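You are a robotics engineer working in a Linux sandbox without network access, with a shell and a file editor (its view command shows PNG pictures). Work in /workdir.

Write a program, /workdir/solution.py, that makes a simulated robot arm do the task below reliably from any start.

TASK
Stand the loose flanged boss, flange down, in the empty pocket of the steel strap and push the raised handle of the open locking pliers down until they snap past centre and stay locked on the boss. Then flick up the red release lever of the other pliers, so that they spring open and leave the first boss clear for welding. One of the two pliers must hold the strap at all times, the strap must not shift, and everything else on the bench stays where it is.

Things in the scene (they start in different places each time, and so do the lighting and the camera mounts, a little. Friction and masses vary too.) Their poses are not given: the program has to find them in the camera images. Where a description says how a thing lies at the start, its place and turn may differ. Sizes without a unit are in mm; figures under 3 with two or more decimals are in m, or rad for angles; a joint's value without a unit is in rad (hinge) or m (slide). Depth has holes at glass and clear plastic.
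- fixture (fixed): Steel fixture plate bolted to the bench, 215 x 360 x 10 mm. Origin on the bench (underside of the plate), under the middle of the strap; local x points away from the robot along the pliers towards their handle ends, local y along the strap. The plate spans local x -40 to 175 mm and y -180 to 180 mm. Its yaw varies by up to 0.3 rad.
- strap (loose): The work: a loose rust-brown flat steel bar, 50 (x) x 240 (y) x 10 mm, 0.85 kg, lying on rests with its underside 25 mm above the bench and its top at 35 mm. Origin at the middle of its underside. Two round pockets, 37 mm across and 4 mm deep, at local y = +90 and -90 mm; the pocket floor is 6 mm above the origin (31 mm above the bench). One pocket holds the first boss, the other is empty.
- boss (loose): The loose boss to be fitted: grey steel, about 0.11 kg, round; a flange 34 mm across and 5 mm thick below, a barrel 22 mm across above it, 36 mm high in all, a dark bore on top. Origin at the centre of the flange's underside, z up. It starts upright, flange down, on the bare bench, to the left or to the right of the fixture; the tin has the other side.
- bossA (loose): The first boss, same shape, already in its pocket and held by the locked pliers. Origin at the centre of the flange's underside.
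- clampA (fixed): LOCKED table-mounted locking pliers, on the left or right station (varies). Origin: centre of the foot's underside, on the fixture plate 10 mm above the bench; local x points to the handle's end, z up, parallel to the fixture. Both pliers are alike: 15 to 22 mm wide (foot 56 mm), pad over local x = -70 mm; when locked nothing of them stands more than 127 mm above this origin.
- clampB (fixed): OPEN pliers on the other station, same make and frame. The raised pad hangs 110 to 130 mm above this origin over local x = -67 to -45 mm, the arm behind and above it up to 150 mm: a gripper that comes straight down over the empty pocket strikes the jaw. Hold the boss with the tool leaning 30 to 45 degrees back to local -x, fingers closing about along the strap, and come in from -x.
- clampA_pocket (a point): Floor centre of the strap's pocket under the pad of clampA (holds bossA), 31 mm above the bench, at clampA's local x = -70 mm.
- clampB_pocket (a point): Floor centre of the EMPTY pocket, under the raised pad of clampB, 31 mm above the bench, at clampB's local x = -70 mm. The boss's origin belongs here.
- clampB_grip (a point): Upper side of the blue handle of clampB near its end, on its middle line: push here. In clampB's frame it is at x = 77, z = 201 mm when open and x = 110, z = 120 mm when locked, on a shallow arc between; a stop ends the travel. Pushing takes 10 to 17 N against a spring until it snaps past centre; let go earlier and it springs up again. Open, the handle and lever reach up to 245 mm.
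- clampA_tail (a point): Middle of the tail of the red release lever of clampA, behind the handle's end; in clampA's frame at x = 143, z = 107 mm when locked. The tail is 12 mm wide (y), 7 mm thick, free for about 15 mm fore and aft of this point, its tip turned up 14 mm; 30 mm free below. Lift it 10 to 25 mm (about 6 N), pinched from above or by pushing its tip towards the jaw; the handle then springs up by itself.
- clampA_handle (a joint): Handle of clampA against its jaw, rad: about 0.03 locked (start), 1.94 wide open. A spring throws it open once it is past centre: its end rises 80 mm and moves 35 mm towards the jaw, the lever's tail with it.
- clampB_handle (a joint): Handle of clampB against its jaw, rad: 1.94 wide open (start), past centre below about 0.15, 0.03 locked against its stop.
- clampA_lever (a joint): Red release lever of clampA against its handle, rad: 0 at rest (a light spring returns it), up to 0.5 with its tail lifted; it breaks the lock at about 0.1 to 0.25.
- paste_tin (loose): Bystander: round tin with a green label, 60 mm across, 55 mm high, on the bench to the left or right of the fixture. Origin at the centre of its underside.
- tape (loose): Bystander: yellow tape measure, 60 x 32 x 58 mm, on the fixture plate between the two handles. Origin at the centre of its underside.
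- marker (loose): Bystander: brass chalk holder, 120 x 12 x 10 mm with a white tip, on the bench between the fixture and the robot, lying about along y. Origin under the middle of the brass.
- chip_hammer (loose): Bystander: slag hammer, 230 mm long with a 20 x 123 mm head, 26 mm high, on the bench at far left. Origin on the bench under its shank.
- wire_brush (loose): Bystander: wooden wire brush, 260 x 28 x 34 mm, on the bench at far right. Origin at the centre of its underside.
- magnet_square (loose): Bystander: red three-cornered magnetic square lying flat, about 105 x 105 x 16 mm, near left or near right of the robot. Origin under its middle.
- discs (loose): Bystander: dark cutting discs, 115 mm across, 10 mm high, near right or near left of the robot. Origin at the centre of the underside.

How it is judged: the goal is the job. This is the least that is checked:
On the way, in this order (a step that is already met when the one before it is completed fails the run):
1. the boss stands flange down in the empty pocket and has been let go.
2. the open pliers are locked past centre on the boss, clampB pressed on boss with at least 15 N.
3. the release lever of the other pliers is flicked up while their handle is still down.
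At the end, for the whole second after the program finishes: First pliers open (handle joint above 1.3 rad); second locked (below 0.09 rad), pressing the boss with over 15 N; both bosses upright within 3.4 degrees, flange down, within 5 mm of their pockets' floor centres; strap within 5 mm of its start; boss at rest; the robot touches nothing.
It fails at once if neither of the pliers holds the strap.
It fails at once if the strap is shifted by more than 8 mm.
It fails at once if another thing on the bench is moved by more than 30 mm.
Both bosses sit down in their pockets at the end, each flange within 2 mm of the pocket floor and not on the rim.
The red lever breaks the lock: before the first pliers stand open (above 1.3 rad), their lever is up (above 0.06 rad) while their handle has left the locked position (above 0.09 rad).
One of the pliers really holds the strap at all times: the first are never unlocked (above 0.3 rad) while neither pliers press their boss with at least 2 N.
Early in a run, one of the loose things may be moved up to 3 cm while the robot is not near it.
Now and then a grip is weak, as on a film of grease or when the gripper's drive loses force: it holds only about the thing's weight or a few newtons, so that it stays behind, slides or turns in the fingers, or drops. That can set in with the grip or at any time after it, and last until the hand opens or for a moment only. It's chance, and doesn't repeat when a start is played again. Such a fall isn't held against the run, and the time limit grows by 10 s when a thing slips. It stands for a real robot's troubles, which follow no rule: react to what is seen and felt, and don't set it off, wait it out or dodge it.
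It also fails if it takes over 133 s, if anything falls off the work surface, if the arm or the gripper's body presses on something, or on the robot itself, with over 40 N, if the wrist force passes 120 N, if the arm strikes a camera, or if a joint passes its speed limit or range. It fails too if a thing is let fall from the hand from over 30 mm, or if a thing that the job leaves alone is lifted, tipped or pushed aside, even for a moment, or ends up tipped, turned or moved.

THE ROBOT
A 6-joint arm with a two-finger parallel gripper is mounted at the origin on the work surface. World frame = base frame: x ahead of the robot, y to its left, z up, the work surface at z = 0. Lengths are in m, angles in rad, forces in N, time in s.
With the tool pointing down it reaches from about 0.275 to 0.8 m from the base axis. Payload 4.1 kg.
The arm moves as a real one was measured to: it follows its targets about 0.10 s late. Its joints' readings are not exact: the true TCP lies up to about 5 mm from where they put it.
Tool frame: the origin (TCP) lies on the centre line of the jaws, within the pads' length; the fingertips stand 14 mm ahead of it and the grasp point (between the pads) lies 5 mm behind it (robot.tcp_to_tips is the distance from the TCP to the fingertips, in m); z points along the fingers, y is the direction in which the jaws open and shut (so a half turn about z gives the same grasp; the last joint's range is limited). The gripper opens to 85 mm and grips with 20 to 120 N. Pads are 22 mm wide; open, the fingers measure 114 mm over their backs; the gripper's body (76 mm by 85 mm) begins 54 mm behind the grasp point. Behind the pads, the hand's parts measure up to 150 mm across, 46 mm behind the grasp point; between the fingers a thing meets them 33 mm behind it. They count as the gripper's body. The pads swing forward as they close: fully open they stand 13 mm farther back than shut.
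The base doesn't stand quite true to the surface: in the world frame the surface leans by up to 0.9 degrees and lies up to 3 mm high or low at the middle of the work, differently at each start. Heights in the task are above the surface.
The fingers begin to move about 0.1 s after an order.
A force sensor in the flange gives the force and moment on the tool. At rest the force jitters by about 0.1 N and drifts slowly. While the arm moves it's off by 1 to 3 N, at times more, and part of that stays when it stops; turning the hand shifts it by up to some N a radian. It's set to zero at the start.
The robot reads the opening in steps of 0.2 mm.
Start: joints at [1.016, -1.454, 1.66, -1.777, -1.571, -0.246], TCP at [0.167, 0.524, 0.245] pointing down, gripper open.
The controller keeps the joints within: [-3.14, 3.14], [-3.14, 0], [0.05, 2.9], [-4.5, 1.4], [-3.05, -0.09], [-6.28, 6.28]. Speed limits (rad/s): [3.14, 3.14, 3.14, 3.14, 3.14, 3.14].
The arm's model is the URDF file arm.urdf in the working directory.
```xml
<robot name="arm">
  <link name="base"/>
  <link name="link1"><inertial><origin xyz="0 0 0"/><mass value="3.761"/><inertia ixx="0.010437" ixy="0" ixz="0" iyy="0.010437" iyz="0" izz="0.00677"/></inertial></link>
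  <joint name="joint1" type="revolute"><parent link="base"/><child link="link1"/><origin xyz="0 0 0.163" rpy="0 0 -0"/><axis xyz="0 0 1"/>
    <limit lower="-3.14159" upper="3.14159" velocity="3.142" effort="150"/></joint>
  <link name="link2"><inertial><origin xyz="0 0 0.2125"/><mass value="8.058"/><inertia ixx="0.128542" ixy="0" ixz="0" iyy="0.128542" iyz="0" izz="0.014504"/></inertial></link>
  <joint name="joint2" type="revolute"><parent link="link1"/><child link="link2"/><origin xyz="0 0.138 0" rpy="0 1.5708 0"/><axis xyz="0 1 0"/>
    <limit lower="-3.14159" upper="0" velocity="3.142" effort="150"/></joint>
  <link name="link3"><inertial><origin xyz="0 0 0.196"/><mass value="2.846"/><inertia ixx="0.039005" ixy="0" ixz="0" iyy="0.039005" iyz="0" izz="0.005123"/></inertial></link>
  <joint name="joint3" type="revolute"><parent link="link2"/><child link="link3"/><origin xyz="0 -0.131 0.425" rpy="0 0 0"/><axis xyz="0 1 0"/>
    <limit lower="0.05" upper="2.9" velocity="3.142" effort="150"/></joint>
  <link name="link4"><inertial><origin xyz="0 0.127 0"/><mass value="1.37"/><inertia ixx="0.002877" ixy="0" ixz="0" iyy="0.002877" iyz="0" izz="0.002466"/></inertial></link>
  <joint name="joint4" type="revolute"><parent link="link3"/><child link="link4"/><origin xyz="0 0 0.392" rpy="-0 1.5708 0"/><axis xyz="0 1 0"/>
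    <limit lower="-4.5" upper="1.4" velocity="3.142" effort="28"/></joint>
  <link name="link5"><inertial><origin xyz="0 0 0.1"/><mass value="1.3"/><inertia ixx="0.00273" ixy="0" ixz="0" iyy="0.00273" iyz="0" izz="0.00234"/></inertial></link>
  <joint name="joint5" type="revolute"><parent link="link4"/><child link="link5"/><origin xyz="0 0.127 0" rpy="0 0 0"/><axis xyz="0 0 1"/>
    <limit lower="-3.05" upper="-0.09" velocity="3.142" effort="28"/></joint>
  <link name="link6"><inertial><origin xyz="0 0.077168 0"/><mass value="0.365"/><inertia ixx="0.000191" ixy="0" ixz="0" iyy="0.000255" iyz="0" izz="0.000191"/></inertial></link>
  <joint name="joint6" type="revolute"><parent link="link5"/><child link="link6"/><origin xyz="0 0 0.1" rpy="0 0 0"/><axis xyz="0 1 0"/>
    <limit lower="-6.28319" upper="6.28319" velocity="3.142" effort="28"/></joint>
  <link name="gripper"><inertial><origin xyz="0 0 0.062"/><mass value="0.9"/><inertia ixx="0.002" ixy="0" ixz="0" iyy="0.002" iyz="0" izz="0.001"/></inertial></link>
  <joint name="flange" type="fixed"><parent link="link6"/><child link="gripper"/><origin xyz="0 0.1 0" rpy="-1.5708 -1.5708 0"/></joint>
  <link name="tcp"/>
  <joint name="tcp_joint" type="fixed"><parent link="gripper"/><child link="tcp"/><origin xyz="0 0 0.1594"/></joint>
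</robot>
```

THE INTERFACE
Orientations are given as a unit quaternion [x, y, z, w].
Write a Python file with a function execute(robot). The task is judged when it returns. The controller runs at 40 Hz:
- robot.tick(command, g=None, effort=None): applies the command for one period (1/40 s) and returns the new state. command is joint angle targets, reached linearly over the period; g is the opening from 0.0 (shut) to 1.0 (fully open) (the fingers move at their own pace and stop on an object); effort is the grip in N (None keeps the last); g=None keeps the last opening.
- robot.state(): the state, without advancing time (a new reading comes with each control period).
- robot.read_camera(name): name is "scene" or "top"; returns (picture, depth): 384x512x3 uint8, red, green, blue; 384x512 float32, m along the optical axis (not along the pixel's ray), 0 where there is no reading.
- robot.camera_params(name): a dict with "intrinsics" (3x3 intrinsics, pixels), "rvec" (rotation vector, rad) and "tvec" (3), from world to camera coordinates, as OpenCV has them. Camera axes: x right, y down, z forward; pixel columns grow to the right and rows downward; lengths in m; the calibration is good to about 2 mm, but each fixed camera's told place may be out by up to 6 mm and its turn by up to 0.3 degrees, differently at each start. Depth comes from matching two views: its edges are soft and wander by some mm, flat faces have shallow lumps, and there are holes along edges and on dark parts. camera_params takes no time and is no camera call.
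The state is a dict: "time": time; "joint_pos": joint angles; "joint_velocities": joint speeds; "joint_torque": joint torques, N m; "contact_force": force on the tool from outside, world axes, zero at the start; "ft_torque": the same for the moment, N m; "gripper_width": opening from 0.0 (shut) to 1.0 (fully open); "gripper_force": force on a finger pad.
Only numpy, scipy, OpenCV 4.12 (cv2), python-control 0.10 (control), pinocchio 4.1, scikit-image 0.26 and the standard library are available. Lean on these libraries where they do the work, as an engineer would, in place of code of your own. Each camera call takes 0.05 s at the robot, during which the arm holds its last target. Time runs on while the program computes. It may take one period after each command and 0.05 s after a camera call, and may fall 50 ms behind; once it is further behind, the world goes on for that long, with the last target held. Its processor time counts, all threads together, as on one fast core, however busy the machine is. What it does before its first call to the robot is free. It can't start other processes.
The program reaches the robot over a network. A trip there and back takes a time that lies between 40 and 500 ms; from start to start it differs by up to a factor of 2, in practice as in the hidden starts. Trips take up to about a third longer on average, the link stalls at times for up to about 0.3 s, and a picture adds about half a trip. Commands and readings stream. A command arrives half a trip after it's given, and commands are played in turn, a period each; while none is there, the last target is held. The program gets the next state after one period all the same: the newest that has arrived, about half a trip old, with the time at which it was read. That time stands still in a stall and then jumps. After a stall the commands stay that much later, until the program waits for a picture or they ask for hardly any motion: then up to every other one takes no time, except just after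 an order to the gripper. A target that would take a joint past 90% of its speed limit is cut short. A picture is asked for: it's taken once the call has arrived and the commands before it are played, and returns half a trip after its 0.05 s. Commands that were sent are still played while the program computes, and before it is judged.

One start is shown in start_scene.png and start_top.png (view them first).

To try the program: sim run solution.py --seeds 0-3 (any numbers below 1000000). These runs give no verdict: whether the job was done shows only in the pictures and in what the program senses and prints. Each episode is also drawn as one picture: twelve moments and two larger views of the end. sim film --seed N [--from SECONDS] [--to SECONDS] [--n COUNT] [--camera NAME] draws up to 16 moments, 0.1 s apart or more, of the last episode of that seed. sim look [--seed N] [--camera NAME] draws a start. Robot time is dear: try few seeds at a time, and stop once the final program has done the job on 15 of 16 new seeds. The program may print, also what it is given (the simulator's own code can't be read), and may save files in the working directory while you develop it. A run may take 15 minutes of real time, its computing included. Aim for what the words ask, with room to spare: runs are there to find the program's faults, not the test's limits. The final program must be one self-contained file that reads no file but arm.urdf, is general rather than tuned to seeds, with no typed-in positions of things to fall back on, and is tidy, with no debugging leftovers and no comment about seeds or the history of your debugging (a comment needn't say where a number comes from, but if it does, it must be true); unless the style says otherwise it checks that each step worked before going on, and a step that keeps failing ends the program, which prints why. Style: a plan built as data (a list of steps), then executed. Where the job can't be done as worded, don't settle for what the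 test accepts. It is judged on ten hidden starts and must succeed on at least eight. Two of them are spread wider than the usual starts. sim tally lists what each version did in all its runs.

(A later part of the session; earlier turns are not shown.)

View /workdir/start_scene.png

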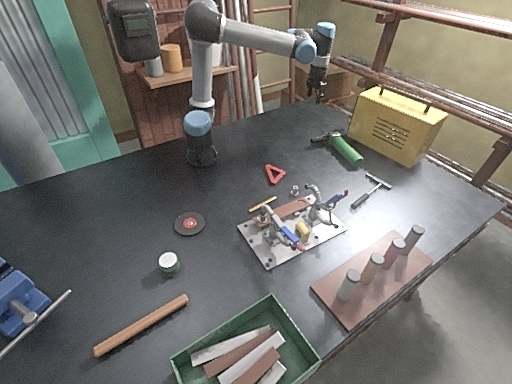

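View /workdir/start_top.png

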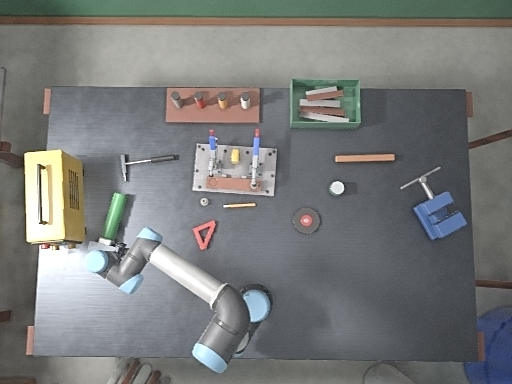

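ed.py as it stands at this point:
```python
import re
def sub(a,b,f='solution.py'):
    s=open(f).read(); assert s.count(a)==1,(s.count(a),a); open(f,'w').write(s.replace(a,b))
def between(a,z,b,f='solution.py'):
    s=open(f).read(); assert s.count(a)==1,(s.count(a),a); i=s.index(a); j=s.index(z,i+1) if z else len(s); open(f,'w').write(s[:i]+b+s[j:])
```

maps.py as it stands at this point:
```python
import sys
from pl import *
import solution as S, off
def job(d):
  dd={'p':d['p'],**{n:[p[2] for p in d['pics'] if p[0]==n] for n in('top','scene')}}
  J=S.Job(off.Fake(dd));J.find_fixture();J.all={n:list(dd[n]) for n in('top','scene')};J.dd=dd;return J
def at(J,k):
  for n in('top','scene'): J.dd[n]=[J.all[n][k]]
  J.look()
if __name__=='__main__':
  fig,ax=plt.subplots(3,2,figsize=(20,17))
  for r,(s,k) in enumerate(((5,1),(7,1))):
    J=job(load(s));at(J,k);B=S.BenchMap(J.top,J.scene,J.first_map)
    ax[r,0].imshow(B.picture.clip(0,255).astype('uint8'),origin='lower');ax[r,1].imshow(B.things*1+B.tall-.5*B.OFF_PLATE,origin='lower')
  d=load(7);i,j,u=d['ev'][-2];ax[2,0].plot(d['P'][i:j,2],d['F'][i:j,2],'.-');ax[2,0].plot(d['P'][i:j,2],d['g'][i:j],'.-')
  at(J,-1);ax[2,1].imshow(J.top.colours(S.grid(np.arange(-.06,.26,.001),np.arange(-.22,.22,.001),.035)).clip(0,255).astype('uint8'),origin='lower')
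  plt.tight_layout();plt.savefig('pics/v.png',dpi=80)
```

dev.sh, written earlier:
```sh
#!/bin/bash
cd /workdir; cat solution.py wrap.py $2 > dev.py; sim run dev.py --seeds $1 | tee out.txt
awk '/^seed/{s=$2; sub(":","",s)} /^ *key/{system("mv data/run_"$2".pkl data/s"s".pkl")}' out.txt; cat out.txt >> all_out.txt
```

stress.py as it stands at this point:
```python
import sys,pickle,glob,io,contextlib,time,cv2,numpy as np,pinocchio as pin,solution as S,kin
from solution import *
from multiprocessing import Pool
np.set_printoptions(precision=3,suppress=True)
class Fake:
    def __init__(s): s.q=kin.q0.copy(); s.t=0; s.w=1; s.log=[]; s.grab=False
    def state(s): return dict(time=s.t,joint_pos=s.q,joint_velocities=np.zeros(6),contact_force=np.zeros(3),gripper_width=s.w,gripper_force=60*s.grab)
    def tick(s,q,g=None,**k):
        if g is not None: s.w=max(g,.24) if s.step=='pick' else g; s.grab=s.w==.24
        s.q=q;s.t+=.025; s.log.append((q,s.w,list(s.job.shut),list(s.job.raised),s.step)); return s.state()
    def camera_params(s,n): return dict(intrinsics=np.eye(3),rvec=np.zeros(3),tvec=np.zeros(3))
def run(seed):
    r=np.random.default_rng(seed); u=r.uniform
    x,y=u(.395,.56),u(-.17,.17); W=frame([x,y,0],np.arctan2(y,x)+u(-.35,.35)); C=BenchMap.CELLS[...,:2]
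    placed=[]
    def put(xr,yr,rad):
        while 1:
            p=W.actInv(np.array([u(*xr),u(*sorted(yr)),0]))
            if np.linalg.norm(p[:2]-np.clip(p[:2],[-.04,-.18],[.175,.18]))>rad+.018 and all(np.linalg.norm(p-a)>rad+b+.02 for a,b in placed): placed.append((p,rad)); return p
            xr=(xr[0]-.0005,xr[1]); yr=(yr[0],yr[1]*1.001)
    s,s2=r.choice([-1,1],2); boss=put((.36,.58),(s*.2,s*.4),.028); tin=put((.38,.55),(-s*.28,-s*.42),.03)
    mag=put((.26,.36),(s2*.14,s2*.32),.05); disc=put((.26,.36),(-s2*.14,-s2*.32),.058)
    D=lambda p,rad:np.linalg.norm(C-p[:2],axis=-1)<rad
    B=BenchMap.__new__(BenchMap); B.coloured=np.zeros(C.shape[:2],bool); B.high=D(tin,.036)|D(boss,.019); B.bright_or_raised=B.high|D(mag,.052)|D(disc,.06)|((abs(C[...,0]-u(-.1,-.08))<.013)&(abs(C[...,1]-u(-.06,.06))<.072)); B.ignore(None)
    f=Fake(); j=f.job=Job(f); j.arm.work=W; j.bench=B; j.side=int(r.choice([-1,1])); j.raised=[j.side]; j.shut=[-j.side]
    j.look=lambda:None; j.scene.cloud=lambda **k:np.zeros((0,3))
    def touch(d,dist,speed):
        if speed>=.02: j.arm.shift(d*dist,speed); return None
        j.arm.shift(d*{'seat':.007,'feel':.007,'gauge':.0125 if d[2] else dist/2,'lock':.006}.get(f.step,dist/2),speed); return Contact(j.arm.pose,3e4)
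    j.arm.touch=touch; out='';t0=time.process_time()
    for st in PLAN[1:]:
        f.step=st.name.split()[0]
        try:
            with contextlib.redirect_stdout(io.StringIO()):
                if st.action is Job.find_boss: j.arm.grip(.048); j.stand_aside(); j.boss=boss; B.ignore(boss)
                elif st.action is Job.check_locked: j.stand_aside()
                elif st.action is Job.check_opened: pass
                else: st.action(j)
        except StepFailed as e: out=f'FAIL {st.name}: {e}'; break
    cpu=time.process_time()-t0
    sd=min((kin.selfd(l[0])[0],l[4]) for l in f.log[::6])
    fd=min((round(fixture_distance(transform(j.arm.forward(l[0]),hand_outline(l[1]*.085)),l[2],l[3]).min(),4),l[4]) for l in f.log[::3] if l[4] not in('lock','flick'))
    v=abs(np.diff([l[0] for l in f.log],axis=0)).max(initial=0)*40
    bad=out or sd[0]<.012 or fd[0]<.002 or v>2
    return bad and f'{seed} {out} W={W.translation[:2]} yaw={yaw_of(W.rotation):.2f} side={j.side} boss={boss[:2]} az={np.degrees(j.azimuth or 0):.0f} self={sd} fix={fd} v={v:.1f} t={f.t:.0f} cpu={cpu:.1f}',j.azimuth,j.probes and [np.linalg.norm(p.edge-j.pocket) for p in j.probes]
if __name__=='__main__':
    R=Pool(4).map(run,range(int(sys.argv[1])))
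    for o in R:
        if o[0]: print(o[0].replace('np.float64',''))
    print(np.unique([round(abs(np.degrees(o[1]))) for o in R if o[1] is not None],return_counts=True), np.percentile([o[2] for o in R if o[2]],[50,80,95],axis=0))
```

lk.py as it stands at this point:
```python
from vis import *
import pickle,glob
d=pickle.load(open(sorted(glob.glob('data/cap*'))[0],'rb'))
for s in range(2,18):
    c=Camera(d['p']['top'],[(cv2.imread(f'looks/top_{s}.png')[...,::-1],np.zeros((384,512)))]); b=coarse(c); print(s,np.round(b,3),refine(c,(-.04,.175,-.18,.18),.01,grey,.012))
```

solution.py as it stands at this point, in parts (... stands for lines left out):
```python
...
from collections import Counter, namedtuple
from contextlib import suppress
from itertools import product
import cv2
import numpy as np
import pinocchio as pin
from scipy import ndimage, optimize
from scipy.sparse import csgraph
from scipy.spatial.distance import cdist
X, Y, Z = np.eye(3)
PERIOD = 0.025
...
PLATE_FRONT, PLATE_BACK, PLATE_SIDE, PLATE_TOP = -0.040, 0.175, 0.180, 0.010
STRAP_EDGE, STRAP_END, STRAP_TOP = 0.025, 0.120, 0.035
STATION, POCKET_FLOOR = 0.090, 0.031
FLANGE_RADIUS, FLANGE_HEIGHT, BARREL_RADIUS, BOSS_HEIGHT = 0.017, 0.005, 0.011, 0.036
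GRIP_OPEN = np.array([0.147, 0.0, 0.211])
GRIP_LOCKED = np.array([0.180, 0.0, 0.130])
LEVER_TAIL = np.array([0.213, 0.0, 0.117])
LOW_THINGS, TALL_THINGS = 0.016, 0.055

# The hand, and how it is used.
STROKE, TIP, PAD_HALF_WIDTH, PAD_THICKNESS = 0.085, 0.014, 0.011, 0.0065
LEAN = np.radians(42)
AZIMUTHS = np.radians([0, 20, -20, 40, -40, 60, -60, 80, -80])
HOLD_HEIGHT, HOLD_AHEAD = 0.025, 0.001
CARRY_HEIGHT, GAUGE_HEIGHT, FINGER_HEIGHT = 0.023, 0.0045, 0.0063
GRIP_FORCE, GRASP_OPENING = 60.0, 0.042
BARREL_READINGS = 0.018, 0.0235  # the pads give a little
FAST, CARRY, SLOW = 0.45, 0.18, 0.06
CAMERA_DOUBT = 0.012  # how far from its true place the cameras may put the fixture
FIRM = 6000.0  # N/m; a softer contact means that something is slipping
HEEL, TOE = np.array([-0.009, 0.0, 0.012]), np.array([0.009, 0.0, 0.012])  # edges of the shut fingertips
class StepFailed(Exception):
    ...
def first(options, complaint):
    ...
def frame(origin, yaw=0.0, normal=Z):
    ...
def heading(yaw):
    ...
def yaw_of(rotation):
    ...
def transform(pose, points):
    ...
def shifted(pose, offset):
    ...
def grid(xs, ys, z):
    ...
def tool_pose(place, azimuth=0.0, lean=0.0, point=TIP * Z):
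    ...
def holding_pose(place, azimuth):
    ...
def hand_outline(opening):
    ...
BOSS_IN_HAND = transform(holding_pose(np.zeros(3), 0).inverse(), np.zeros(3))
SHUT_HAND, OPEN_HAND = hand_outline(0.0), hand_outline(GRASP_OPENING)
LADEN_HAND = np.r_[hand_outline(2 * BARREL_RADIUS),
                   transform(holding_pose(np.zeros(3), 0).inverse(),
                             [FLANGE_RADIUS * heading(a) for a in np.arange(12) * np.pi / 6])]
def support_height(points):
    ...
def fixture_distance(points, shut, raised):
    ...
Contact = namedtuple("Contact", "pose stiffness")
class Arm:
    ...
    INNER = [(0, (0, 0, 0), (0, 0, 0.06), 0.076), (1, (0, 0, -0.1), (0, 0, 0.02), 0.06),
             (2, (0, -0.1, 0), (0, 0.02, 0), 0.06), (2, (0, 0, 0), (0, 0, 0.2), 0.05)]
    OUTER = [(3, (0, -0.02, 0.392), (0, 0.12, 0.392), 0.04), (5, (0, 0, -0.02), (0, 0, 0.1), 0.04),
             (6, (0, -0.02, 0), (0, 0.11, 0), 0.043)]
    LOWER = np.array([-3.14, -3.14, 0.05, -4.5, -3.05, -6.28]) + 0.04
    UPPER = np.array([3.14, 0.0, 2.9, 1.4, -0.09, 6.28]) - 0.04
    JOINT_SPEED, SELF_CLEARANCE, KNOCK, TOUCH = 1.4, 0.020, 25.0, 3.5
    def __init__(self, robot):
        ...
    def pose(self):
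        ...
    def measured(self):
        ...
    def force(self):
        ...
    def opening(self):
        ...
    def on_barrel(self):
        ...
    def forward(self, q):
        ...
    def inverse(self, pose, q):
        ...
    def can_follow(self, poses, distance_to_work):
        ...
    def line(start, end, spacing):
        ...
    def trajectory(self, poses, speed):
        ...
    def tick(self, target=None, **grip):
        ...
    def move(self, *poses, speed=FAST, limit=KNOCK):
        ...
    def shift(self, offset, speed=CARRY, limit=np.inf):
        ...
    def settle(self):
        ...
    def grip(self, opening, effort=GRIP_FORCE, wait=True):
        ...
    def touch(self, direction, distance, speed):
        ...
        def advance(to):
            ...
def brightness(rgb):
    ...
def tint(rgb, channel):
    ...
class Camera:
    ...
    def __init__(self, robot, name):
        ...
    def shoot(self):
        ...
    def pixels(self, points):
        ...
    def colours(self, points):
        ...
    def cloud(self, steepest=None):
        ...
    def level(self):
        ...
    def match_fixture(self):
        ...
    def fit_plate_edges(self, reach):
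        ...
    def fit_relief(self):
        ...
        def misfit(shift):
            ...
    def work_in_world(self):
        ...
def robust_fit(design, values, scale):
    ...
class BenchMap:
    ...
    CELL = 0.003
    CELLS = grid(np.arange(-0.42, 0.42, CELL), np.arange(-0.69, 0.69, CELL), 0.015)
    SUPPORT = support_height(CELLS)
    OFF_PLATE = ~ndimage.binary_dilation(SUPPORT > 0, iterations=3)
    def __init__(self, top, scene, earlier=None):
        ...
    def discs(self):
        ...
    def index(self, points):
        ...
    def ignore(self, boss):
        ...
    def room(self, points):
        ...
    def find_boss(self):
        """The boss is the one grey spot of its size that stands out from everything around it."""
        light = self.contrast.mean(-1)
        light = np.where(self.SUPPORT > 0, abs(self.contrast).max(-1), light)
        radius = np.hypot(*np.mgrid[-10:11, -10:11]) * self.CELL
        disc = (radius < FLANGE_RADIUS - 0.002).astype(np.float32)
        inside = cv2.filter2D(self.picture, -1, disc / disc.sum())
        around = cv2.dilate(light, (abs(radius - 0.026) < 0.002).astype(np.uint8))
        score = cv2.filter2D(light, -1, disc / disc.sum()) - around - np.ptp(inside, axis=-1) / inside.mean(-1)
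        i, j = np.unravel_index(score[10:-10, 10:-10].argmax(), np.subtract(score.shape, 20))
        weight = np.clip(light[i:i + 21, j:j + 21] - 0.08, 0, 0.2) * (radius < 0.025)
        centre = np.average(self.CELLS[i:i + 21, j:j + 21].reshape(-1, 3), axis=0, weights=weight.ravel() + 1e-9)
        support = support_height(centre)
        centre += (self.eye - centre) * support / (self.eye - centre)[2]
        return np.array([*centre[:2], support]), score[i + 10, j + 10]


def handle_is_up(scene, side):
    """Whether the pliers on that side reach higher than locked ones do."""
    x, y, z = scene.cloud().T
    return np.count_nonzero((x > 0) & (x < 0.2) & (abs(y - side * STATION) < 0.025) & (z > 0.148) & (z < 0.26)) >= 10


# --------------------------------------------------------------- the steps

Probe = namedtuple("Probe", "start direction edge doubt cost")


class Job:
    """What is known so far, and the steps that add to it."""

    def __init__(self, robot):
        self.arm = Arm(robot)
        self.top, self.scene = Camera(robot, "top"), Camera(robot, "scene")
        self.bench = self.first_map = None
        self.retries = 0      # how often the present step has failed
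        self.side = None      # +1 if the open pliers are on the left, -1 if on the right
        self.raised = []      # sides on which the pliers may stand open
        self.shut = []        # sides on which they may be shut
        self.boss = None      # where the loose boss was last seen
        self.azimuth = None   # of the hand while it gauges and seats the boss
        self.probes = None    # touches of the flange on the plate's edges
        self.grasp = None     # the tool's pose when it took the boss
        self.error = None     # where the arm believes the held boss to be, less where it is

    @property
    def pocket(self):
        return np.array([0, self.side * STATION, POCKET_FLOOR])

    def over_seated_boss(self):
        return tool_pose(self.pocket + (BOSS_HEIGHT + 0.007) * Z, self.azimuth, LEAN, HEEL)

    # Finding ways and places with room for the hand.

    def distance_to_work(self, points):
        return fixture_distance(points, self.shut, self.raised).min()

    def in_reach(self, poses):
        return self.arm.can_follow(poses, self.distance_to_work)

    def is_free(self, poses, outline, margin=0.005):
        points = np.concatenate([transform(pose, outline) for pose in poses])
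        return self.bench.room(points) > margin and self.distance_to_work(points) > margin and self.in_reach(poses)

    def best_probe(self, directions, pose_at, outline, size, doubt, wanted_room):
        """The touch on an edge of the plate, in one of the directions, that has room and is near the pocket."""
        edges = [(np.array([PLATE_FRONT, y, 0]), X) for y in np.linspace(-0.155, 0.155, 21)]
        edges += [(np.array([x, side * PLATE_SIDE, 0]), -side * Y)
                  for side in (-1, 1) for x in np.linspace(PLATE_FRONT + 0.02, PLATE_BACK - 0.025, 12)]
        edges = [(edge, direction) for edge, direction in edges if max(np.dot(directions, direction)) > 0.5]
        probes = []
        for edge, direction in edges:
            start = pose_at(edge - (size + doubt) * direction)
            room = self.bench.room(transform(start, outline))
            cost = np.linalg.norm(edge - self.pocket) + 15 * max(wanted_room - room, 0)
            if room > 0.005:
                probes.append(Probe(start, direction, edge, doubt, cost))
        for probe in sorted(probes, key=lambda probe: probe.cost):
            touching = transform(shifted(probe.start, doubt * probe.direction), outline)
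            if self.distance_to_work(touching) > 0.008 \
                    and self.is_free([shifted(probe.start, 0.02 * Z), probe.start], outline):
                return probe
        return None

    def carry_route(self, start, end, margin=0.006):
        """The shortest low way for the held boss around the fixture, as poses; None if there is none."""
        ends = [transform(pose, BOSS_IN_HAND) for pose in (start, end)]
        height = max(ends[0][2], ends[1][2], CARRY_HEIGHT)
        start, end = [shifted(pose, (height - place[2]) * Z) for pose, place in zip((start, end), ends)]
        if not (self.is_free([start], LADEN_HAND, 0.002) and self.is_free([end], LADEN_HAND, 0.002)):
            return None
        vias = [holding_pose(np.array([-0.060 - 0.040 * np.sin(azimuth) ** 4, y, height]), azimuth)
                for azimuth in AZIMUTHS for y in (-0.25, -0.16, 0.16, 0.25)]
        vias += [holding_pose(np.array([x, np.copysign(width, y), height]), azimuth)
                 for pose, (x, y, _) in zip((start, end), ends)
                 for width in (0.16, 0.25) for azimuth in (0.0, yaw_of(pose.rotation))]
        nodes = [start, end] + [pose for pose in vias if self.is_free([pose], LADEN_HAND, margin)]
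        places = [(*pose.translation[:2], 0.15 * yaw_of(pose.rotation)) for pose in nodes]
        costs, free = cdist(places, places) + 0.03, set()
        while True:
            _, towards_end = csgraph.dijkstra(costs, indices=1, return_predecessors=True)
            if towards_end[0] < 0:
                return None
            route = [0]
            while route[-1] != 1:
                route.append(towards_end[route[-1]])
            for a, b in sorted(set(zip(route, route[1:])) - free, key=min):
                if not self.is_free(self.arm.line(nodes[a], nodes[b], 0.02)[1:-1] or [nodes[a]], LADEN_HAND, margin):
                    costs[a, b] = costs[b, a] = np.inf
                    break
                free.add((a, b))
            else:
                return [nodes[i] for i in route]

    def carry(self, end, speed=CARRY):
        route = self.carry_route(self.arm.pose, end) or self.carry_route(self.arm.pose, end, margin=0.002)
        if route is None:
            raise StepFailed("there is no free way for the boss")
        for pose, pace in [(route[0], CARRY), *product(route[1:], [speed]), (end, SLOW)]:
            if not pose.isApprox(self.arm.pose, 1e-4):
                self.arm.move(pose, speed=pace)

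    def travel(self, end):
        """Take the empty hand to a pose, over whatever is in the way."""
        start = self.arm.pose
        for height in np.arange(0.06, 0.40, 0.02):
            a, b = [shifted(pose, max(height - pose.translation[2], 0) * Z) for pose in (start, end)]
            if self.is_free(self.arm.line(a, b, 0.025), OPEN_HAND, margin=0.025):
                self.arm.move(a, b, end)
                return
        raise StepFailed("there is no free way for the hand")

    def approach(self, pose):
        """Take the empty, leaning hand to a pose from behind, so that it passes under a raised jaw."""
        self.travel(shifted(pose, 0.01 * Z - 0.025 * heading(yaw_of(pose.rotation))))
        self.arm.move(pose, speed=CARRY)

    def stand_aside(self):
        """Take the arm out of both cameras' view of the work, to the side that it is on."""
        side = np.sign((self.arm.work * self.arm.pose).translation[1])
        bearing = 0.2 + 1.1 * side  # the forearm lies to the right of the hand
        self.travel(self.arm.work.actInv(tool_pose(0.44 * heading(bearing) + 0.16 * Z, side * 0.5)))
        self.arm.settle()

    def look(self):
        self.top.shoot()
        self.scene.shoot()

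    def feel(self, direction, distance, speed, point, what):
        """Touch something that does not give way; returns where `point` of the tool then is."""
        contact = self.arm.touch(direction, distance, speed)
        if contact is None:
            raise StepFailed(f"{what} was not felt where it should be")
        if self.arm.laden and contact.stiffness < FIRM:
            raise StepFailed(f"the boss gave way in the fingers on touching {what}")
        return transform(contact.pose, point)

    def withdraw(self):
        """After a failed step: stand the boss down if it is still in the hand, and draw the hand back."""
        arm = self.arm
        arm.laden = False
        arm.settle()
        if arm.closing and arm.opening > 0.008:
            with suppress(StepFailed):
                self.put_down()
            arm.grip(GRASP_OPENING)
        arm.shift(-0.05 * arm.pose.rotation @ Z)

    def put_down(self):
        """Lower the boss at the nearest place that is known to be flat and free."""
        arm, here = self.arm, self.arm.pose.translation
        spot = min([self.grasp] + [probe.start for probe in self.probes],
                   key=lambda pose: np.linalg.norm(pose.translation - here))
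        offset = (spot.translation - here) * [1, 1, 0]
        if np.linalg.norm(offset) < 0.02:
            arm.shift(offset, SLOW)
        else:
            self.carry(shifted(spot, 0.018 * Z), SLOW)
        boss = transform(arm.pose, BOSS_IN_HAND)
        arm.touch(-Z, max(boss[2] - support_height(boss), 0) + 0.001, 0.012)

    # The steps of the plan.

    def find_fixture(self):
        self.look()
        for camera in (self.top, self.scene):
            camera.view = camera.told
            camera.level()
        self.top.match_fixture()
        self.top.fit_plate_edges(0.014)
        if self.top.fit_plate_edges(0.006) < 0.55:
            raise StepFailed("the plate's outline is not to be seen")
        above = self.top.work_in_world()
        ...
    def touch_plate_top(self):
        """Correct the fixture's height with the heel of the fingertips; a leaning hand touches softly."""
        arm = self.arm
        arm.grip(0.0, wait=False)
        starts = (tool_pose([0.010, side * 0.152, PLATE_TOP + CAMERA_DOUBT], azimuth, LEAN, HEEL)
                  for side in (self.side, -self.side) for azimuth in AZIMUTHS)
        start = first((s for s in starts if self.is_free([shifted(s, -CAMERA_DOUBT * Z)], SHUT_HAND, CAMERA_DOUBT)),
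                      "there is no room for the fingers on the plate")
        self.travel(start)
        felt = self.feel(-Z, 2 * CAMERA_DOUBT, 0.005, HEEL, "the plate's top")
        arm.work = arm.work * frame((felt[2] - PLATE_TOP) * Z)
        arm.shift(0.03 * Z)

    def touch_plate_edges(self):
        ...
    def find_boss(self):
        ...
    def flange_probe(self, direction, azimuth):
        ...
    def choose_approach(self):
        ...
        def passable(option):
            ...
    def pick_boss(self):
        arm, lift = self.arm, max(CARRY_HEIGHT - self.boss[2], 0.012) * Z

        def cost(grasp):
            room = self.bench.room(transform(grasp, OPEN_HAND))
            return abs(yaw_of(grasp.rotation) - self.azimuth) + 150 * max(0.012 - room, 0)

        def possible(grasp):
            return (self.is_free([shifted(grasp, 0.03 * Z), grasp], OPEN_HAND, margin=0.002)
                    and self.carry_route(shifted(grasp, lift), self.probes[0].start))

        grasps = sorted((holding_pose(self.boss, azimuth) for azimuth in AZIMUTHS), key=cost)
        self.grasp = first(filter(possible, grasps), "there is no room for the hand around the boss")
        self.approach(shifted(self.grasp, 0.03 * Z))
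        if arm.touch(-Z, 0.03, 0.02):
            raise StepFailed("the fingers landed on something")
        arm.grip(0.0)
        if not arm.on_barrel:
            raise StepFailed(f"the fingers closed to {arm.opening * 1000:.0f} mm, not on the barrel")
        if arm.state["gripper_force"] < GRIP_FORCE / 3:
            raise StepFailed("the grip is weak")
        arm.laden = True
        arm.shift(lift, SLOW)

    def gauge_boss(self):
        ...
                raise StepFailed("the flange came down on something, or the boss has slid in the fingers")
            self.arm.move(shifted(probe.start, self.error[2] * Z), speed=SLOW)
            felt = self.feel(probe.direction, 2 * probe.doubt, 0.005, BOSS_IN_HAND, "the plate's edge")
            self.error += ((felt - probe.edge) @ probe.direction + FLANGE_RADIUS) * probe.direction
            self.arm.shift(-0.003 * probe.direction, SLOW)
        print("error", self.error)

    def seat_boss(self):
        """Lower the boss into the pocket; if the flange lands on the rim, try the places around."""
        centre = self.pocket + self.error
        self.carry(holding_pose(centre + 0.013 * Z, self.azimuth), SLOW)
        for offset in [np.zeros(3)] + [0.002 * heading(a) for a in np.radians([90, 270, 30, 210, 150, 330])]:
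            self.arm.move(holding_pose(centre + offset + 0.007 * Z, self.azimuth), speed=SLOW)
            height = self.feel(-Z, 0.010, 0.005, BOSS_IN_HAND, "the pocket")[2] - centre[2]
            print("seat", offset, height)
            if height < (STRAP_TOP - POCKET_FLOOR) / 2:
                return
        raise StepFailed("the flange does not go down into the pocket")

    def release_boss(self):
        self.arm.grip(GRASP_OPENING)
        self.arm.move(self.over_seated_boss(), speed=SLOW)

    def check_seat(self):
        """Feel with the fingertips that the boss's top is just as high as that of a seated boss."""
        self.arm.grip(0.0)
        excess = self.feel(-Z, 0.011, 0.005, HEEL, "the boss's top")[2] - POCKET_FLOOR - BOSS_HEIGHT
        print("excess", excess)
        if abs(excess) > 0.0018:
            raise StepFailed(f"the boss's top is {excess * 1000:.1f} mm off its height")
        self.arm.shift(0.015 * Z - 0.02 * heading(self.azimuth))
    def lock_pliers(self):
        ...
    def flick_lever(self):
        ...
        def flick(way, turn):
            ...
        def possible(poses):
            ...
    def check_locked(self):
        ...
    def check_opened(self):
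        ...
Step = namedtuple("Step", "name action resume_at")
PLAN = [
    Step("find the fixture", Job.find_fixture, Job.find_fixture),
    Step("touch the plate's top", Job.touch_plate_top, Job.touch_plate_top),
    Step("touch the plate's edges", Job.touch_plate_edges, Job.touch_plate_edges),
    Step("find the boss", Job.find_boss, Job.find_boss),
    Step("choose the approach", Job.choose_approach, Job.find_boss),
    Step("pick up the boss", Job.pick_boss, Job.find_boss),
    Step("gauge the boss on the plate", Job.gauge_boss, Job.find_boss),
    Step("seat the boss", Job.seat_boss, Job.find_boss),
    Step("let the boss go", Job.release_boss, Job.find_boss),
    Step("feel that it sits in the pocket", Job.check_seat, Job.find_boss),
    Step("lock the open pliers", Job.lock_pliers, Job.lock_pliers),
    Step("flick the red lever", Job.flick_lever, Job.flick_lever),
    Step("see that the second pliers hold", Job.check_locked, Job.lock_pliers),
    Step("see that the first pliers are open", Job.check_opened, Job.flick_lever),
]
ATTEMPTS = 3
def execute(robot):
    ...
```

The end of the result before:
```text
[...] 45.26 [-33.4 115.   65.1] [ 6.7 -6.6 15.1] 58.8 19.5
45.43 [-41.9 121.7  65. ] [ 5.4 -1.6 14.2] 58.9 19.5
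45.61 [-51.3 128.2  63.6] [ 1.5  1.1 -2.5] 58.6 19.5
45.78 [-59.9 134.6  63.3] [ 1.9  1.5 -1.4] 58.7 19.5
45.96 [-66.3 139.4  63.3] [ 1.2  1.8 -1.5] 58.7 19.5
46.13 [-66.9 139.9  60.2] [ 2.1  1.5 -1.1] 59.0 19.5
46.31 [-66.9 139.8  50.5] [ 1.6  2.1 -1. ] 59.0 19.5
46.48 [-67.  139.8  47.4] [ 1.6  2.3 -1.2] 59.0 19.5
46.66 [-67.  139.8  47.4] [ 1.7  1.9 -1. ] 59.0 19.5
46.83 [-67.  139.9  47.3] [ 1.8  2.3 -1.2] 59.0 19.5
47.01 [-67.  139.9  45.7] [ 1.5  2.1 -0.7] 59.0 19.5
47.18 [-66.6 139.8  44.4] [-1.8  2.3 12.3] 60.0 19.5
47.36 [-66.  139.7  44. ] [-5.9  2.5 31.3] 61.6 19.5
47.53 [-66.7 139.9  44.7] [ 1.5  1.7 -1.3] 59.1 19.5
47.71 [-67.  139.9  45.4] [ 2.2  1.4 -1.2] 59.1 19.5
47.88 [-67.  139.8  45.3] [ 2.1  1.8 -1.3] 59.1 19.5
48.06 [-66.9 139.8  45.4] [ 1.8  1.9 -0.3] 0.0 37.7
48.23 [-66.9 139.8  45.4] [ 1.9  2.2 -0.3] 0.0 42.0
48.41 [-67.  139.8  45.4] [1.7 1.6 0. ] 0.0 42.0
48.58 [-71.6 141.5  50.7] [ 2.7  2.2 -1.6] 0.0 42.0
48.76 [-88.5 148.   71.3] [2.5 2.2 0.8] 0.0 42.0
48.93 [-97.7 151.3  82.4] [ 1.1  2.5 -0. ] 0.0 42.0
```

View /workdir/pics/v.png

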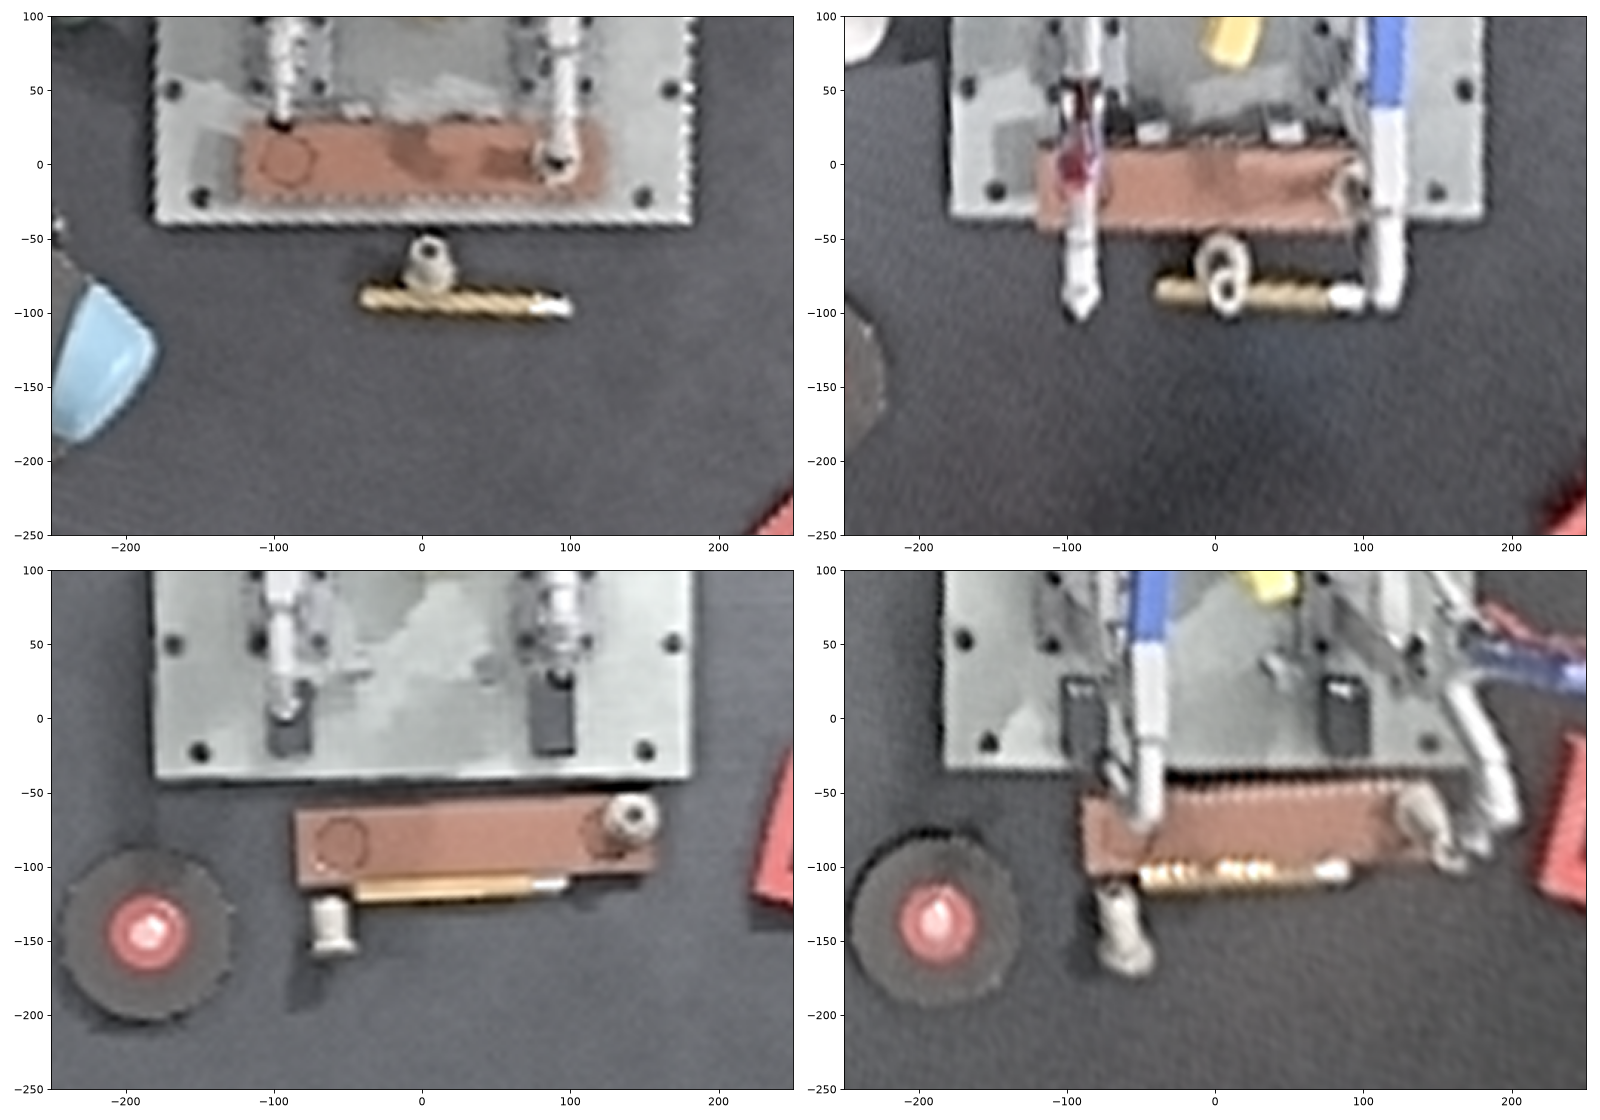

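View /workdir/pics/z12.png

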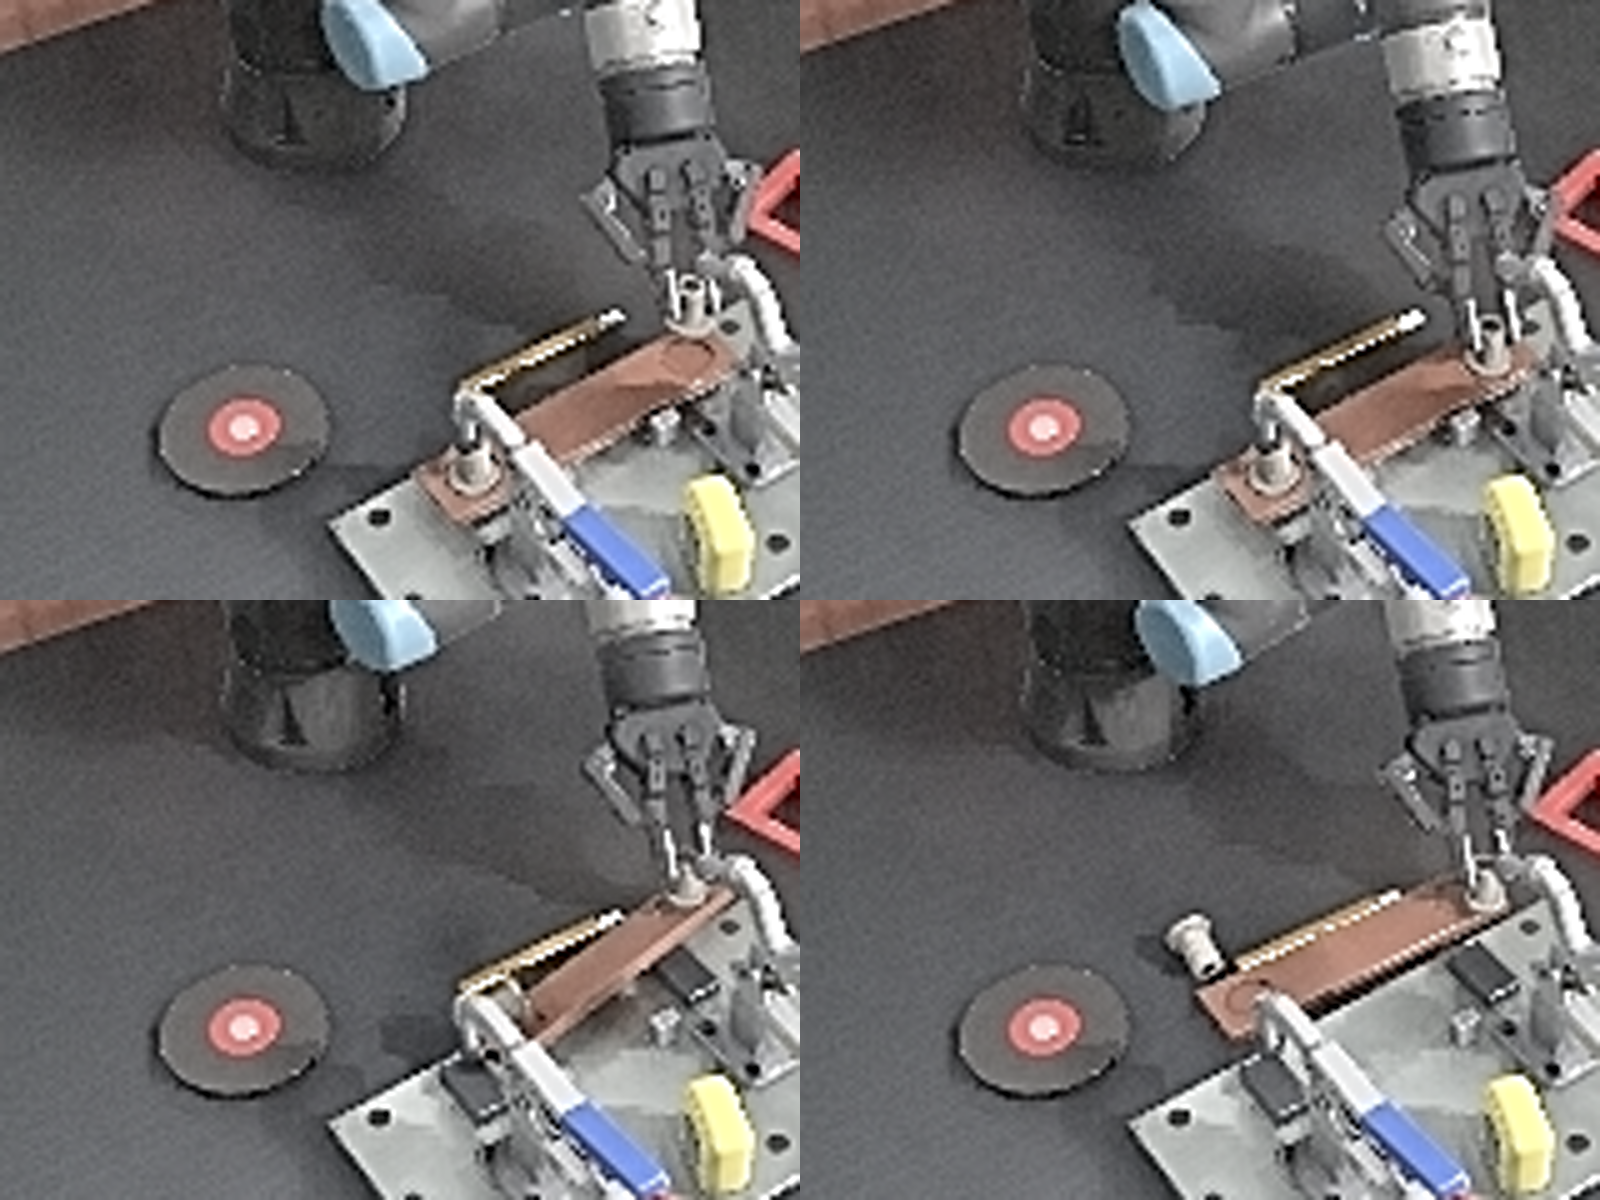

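```bash
cd /workdir; python - <<'E'
from ed import *
sub('= 0.023, 0.0045','= 0.028, 0.0045')
between('    def put_down','    # The steps of the plan','''    def put_down(self):
        """Lower the boss at the nearest place that is known to be flat and free.

        At the pocket it only goes straight down: a boss that has slid in the fingers would drag the strap along.
        """
        arm, here = self.arm, self.arm.pose.translation
        if np.linalg.norm((here - self.pocket)[:2]) > 0.02:
            spot = min([self.grasp] + [probe.start for probe in self.probes],
                       key=lambda pose: np.linalg.norm(pose.translation - here))
            offset = (spot.translation - here) * [1, 1, 0]
            if np.linalg.norm(offset) < 0.02:
                arm.shift(offset, SLOW)
            else:
                arm.shift(0.015 * Z, SLOW)
                self.carry(shifted(spot, 0.02 * Z), SLOW)
        boss = transform(arm.pose, BOSS_IN_HAND)
        if not arm.pressing_down:
            arm.touch(-Z, max(boss[2] - support_height(boss), 0) + 0.003, 0.008)

''')
sub('''        if not arm.pressing_down:
            arm.touch''','''        arm.touch''')
sub('arm, lift = self.arm, max(CARRY_HEIGHT - self.boss[2], 0.012) * Z','arm, lift = self.arm, CARRY_HEIGHT * Z')
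sub('''        arm.shift(lift, SLOW)
''','''        arm.shift(lift, SLOW)
        arm.settle()
''')
between('    def approach','    def stand_aside','')
between('        def possible(grasp)','        if arm.touch(-Z, 0.03','''        def way_in(grasp):
            return [shifted(grasp, 0.04 * Z - 0.025 * heading(yaw_of(grasp.rotation))), shifted(grasp, 0.03 * Z)]

        def possible(grasp):
            return (self.is_free([*way_in(grasp), grasp], OPEN_HAND, margin=0.002)
                    and self.carry_route(shifted(grasp, lift), self.probes[0].start))

        grasps = sorted((holding_pose(self.boss, azimuth) for azimuth in AZIMUTHS), key=cost)
        self.grasp = first(filter(possible, grasps), "there is no room for the hand around the boss")
        behind, above = way_in(self.grasp)
        self.travel(behind)
        arm.move(above, speed=CARRY)
''')
between('        for height in np.arange(0.06','        raise StepFailed("there is no free way for the hand','''        for detour, height in product((0.0, 0.12), np.arange(0.06, 0.40, 0.02)):
            a, b = [shifted(pose, max(height - pose.translation[2], 0) * Z) for pose in (start, end)]
            middle = pin.SE3(pin.SE3.Interpolate(a, b, 0.5).rotation, (a.translation + b.translation) / 2 + detour * X)
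            if self.is_free(self.arm.line(a, middle, 0.025) + self.arm.line(middle, b, 0.025), OPEN_HAND, 0.025):
                self.arm.move(a, middle, b, end)
                return
''')
sub('over whatever is in the way."""','over whatever is in the way and if need be around the arm\'s base."""')
between('    def seat_boss','    def release_boss','''    def seat_boss(self):
        """Lower the boss into the pocket; if the flange lands on the rim, try the places around.

        A boss that stops higher than the rim has slid in the fingers; check_seat tells if it is in all the same.
        """
        arm, centre, depth = self.arm, self.pocket + self.error, STRAP_TOP - POCKET_FLOOR
        self.carry(holding_pose(centre + 0.017 * Z, self.azimuth), SLOW)
        around = [0.002 * heading(angle) for angle in np.radians([90, 270, 210, 30, 150, 330])]
        for next_offset in [*around, np.zeros(3)]:
            above = transform(arm.pose, BOSS_IN_HAND)[2] - centre[2]
            height = self.feel(-Z, above + 0.003, 0.007, BOSS_IN_HAND, "the pocket")[2] - centre[2]
            print("seat", height)
            if abs(height - depth) > depth / 2:
                return
            arm.shift(0.005 * Z, SLOW)
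            arm.move(holding_pose(centre + next_offset + (height + 0.005) * Z, self.azimuth), speed=SLOW)
        raise StepFailed("the flange does not go down into the pocket")

''')
sub('''        arm = self.arm
        arm.grip(0.0, wait=False)''','''        arm, doubt = self.arm, CAMERA_DOUBT + 0.003
        arm.grip(0.0, wait=False)''')
sub('PLATE_TOP + CAMERA_DOUBT]','PLATE_TOP + doubt]');sub('-CAMERA_DOUBT * Z)]','-doubt * Z)]');sub('2 * CAMERA_DOUBT, 0.005','2 * doubt, 0.005')
sub('''        light = self.contrast.mean(-1)
        light = np.where(self.SUPPORT > 0, abs(self.contrast).max(-1), light)
''','''        grey = np.ptp(self.picture, axis=-1) < 0.25 * self.picture.mean(-1)
        light = grey * np.where(self.SUPPORT > 0, abs(self.contrast).max(-1), self.contrast.mean(-1))
''')
sub("'seat':.007","'seat':.017",'stress.py')
E
cat > fb.py <<'E'
from maps import *
import glob,cv2,re
np.set_printoptions(precision=4,suppress=True)
for f in sorted(glob.glob('data/s*.pkl')):
    s=f[6:-4]; d=pickle.load(open(f,'rb')); J=job(d); o=[]
    for k in range(len(J.all['top'])):
        at(J,k);v=J.top.view;J.top.fit_plate_edges(.008);p,sc=S.BenchMap(J.top,J.scene,J.first_map).find_boss();o.append(f'{p} {sc:.2f} d{np.linalg.norm(v.actInv(J.top.view).translation)*1000:.1f}')
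    print(s,*o[:3])
for s in range(2,18):
    J.top.rgb=cv2.imread(f'looks/top_{s}.png')[...,::-1].astype('f');J.top.view=J.top.told;J.top.match_fixture();J.top.fit_plate_edges(.014);print(s,'%.2f'%J.top.fit_plate_edges(.006),*S.BenchMap(J.top,J.scene).find_boss())
E
python fb.py
```

```bash
cd /workdir; ./dev.sh 9 i1.py;  ./dev.sh 12 i2.py
```

```text
12 [0.016  0.4051 0.    ] 0.25 d0.0 [0.0025 0.4148 0.    ] 0.28 d0.1 [-0.1407 -0.061   0.    ] 0.46 d0.1
2 [0.0171 0.2704 0.    ] 0.47 d0.0 [0.0326 0.2776 0.    ] 0.47 d0.0 [0.0058 0.0912 0.035 ] 0.06 d0.1
3 [ 0.0538 -0.2939  0.    ] 0.44 d0.0 [ 0.0758 -0.2982  0.    ] 0.42 d0.0
5 [-0.28   -0.3243  0.    ] 0.56 d0.0 [-0.2966 -0.3036  0.    ] 0.45 d0.0 [-0.2965 -0.3034  0.    ] 0.45 d0.1
5a [-0.28   -0.3243  0.    ] 0.56 d0.0
6 [-0.0493  0.4605  0.    ] 0.60 d0.0 [-0.025   0.4615  0.    ] 0.61 d0.1 [0.3844 0.2009 0.    ] 0.06 d0.0
7 [-0.0531  0.2295  0.    ] 0.39 d0.0 [-0.0652  0.2198  0.    ] 0.39 d0.0 [0.3525 0.1172 0.    ] 0.14 d0.0
8 [-0.0175  0.2295  0.    ] 0.62 d0.0 [-0.0026  0.2329  0.    ] 0.59 d0.0 [ 0.0096 -0.1647  0.01  ] 0.05 d0.0
9 [-0.1436  0.4354  0.    ] 0.28 d0.0 [-0.1289  0.4508  0.    ] 0.22 d0.1 [-0.0702  0.0058  0.    ] 0.37 d0.0
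2 0.90 [0.0172 0.271  0.    ] 0.47822645
3 0.96 [ 0.0536 -0.2949  0.    ] 0.4454108
4 0.95 [-0.0162  0.3572  0.    ] 0.24675478
5 0.97 [-0.2835 -0.3275  0.    ] 0.56592965
6 0.97 [-0.0498  0.4634  0.    ] 0.5769159
7 0.94 [-0.0547  0.232   0.    ] 0.3965223
8 0.87 [-0.0179  0.2319  0.    ] 0.6247153
9 0.90 [-0.1433  0.4354  0.    ] 0.27375862
10 0.96 [-0.1814  0.4794  0.    ] 0.25728384
11 0.90 [-0.0353  0.3139  0.    ] 0.21935855
12 0.95 [0.0156 0.4058 0.    ] 0.25204572
13 0.97 [0.0688 0.243  0.    ] 0.12967494
14 0.95 [ 0.0904 -0.2442  0.    ] 0.5457425
15 0.94 [-0.062   0.3096  0.    ] 0.25668713
16 0.93 [-0.1595  0.3091  0.    ] 0.2940964
17 0.95 [0.0061 0.3807 0.    ] 0.3814421
```

```text
seed 9: ran (49.59 s, 1.54 s of it while the program computed)
  peaks (forces smoothed over 0.04 s; joint_speed as a share of its limit): {'wrist_N': 77.88, 'joint_speed': 0.45}
  printed:
      0.0 s  find the fixture: done
       touch [-0. -0. -1.] 14.09 of 30.0 k=72
      9.4 s  touch the plate's top: done
       touch [0. 1. 0.] 7.30 of 24.0 k=26
       touch [1. 0. 0.] 11.58 of 24.0 k=40
     20.9 s  touch the plate's edges: done
    boss [-0.1288  0.4509  0.    ] 0.20928806
     22.4 s  find the boss: done
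    azimuth 20.0 [array([-0.0045, -0.18  ,  0.    ]), array([-0.04  , -0.1395,  0.    ])]
     22.4 s  choose the approach: done
     32.7 s  pick up the boss: done
    INJECT at [-0.0734  0.0296  0.028 ]
     36.3 s  gauge the boss on the plate: FAILED, the boss has slipped from the fingers
    boss [-0.0573 -0.0268  0.    ] 0.36225754
     39.3 s  find the boss: done
    azimuth 20.0 [array([-0.0045, -0.18  ,  0.    ]), array([-0.04  , -0.1395,  0.    ])]
     39.3 s  choose the approach: done
     39.3 s  pick up the boss: FAILED, there is no room for the hand around the boss
    boss [-0.0572 -0.0268  0.    ] 0.3700539
     42.5 s  find the boss: done
    azimuth 20.0 [array([-0.0045, -0.18  ,  0.    ]), array([-0.04  , -0.1395,  0.    ])]
     42.5 s  choose the approach: done
     42.5 s  pick up the boss: FAILED, there is no room for the hand around the boss
    boss [-0.0573 -0.0268  0.    ] 0.36359248
     45.8 s  find the boss: done
    azimuth 20.0 [array([-0.0045, -0.18  ,  0.    ]), array([-0.04  , -0.1395,  0.    ])]
     45.8 s  choose the approach: done
     45.8 s  pick up the boss: FAILED, there is no room for the hand around the boss
    Giving up: could not pick up the boss in 3 attempts, because there is no room for the hand around the boss.
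    key 0.00287
seed 9 drawn, picture: /workdir/pics/film_17_9.png
1 run
seed 12: ran (65.32 s, 0.89 s of it while the program computed)
  peaks (forces smoothed over 0.04 s; joint_speed as a share of its limit): {'wrist_N': 31.82, 'joint_speed': 0.45}
  printed:
      0.0 s  find the fixture: done
       touch [-0. -0. -1.] 6.28 of 30.0 k=57
      5.7 s  touch the plate's top: done
       touch [-0. -1. -0.] 16.23 of 24.0 k=23
       touch [1. 0. 0.] 11.31 of 24.0 k=35
     17.0 s  touch the plate's edges: done
    boss [0.0025 0.4148 0.    ] 0.28300574
     18.7 s  find the boss: done
    azimuth -20.0 [array([-0.0045,  0.18  ,  0.    ]), array([-0.04  ,  0.1395,  0.    ])]
     18.7 s  choose the approach: done
     25.8 s  pick up the boss: FAILED, the boss has slipped from the fingers
    boss [-0.0017  0.4178  0.    ] 0.3224503
     28.0 s  find the boss: done
    azimuth -20.0 [array([-0.0045,  0.18  ,  0.    ]), array([-0.04  ,  0.1395,  0.    ])]
     28.0 s  choose the approach: done
     35.2 s  pick up the boss: done
       touch [-0. -0. -1.] 13.55 of 18.0 k=50
       touch [-0. -1. -0.] 6.09 of 11.7 k=22
       touch [-0. -0. -1.] 13.88 of 18.0 k=54
       touch [1. 0. 0.] 10.23 of 18.0 k=23
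    error [ 0.0012 -0.0003 -0.0014]
     51.0 s  gauge the boss on the plate: done
    INJECT at [-0.006   0.0957  0.0466]
     53.1 s  seat the boss: FAILED, the boss has slipped from the fingers
       touch [-0. -0. -1.] -0.16 of 14.6 k=50
    boss [-0.2681  0.305   0.    ] 0.028195342
     57.5 s  find the boss: FAILED, the boss is not to be seen
    boss [-0.268  0.305  0.   ] 0.02868189
     59.9 s  find the boss: FAILED, the boss is not to be seen
    boss [-0.268   0.3051  0.    ] 0.030215247
     62.3 s  find the boss: FAILED, the boss is not to be seen
    Giving up: could not find the boss in 3 attempts, because the boss is not to be seen.
    key -0.01258
seed 12 drawn, picture: /workdir/pics/film_18_12.png
1 run
```

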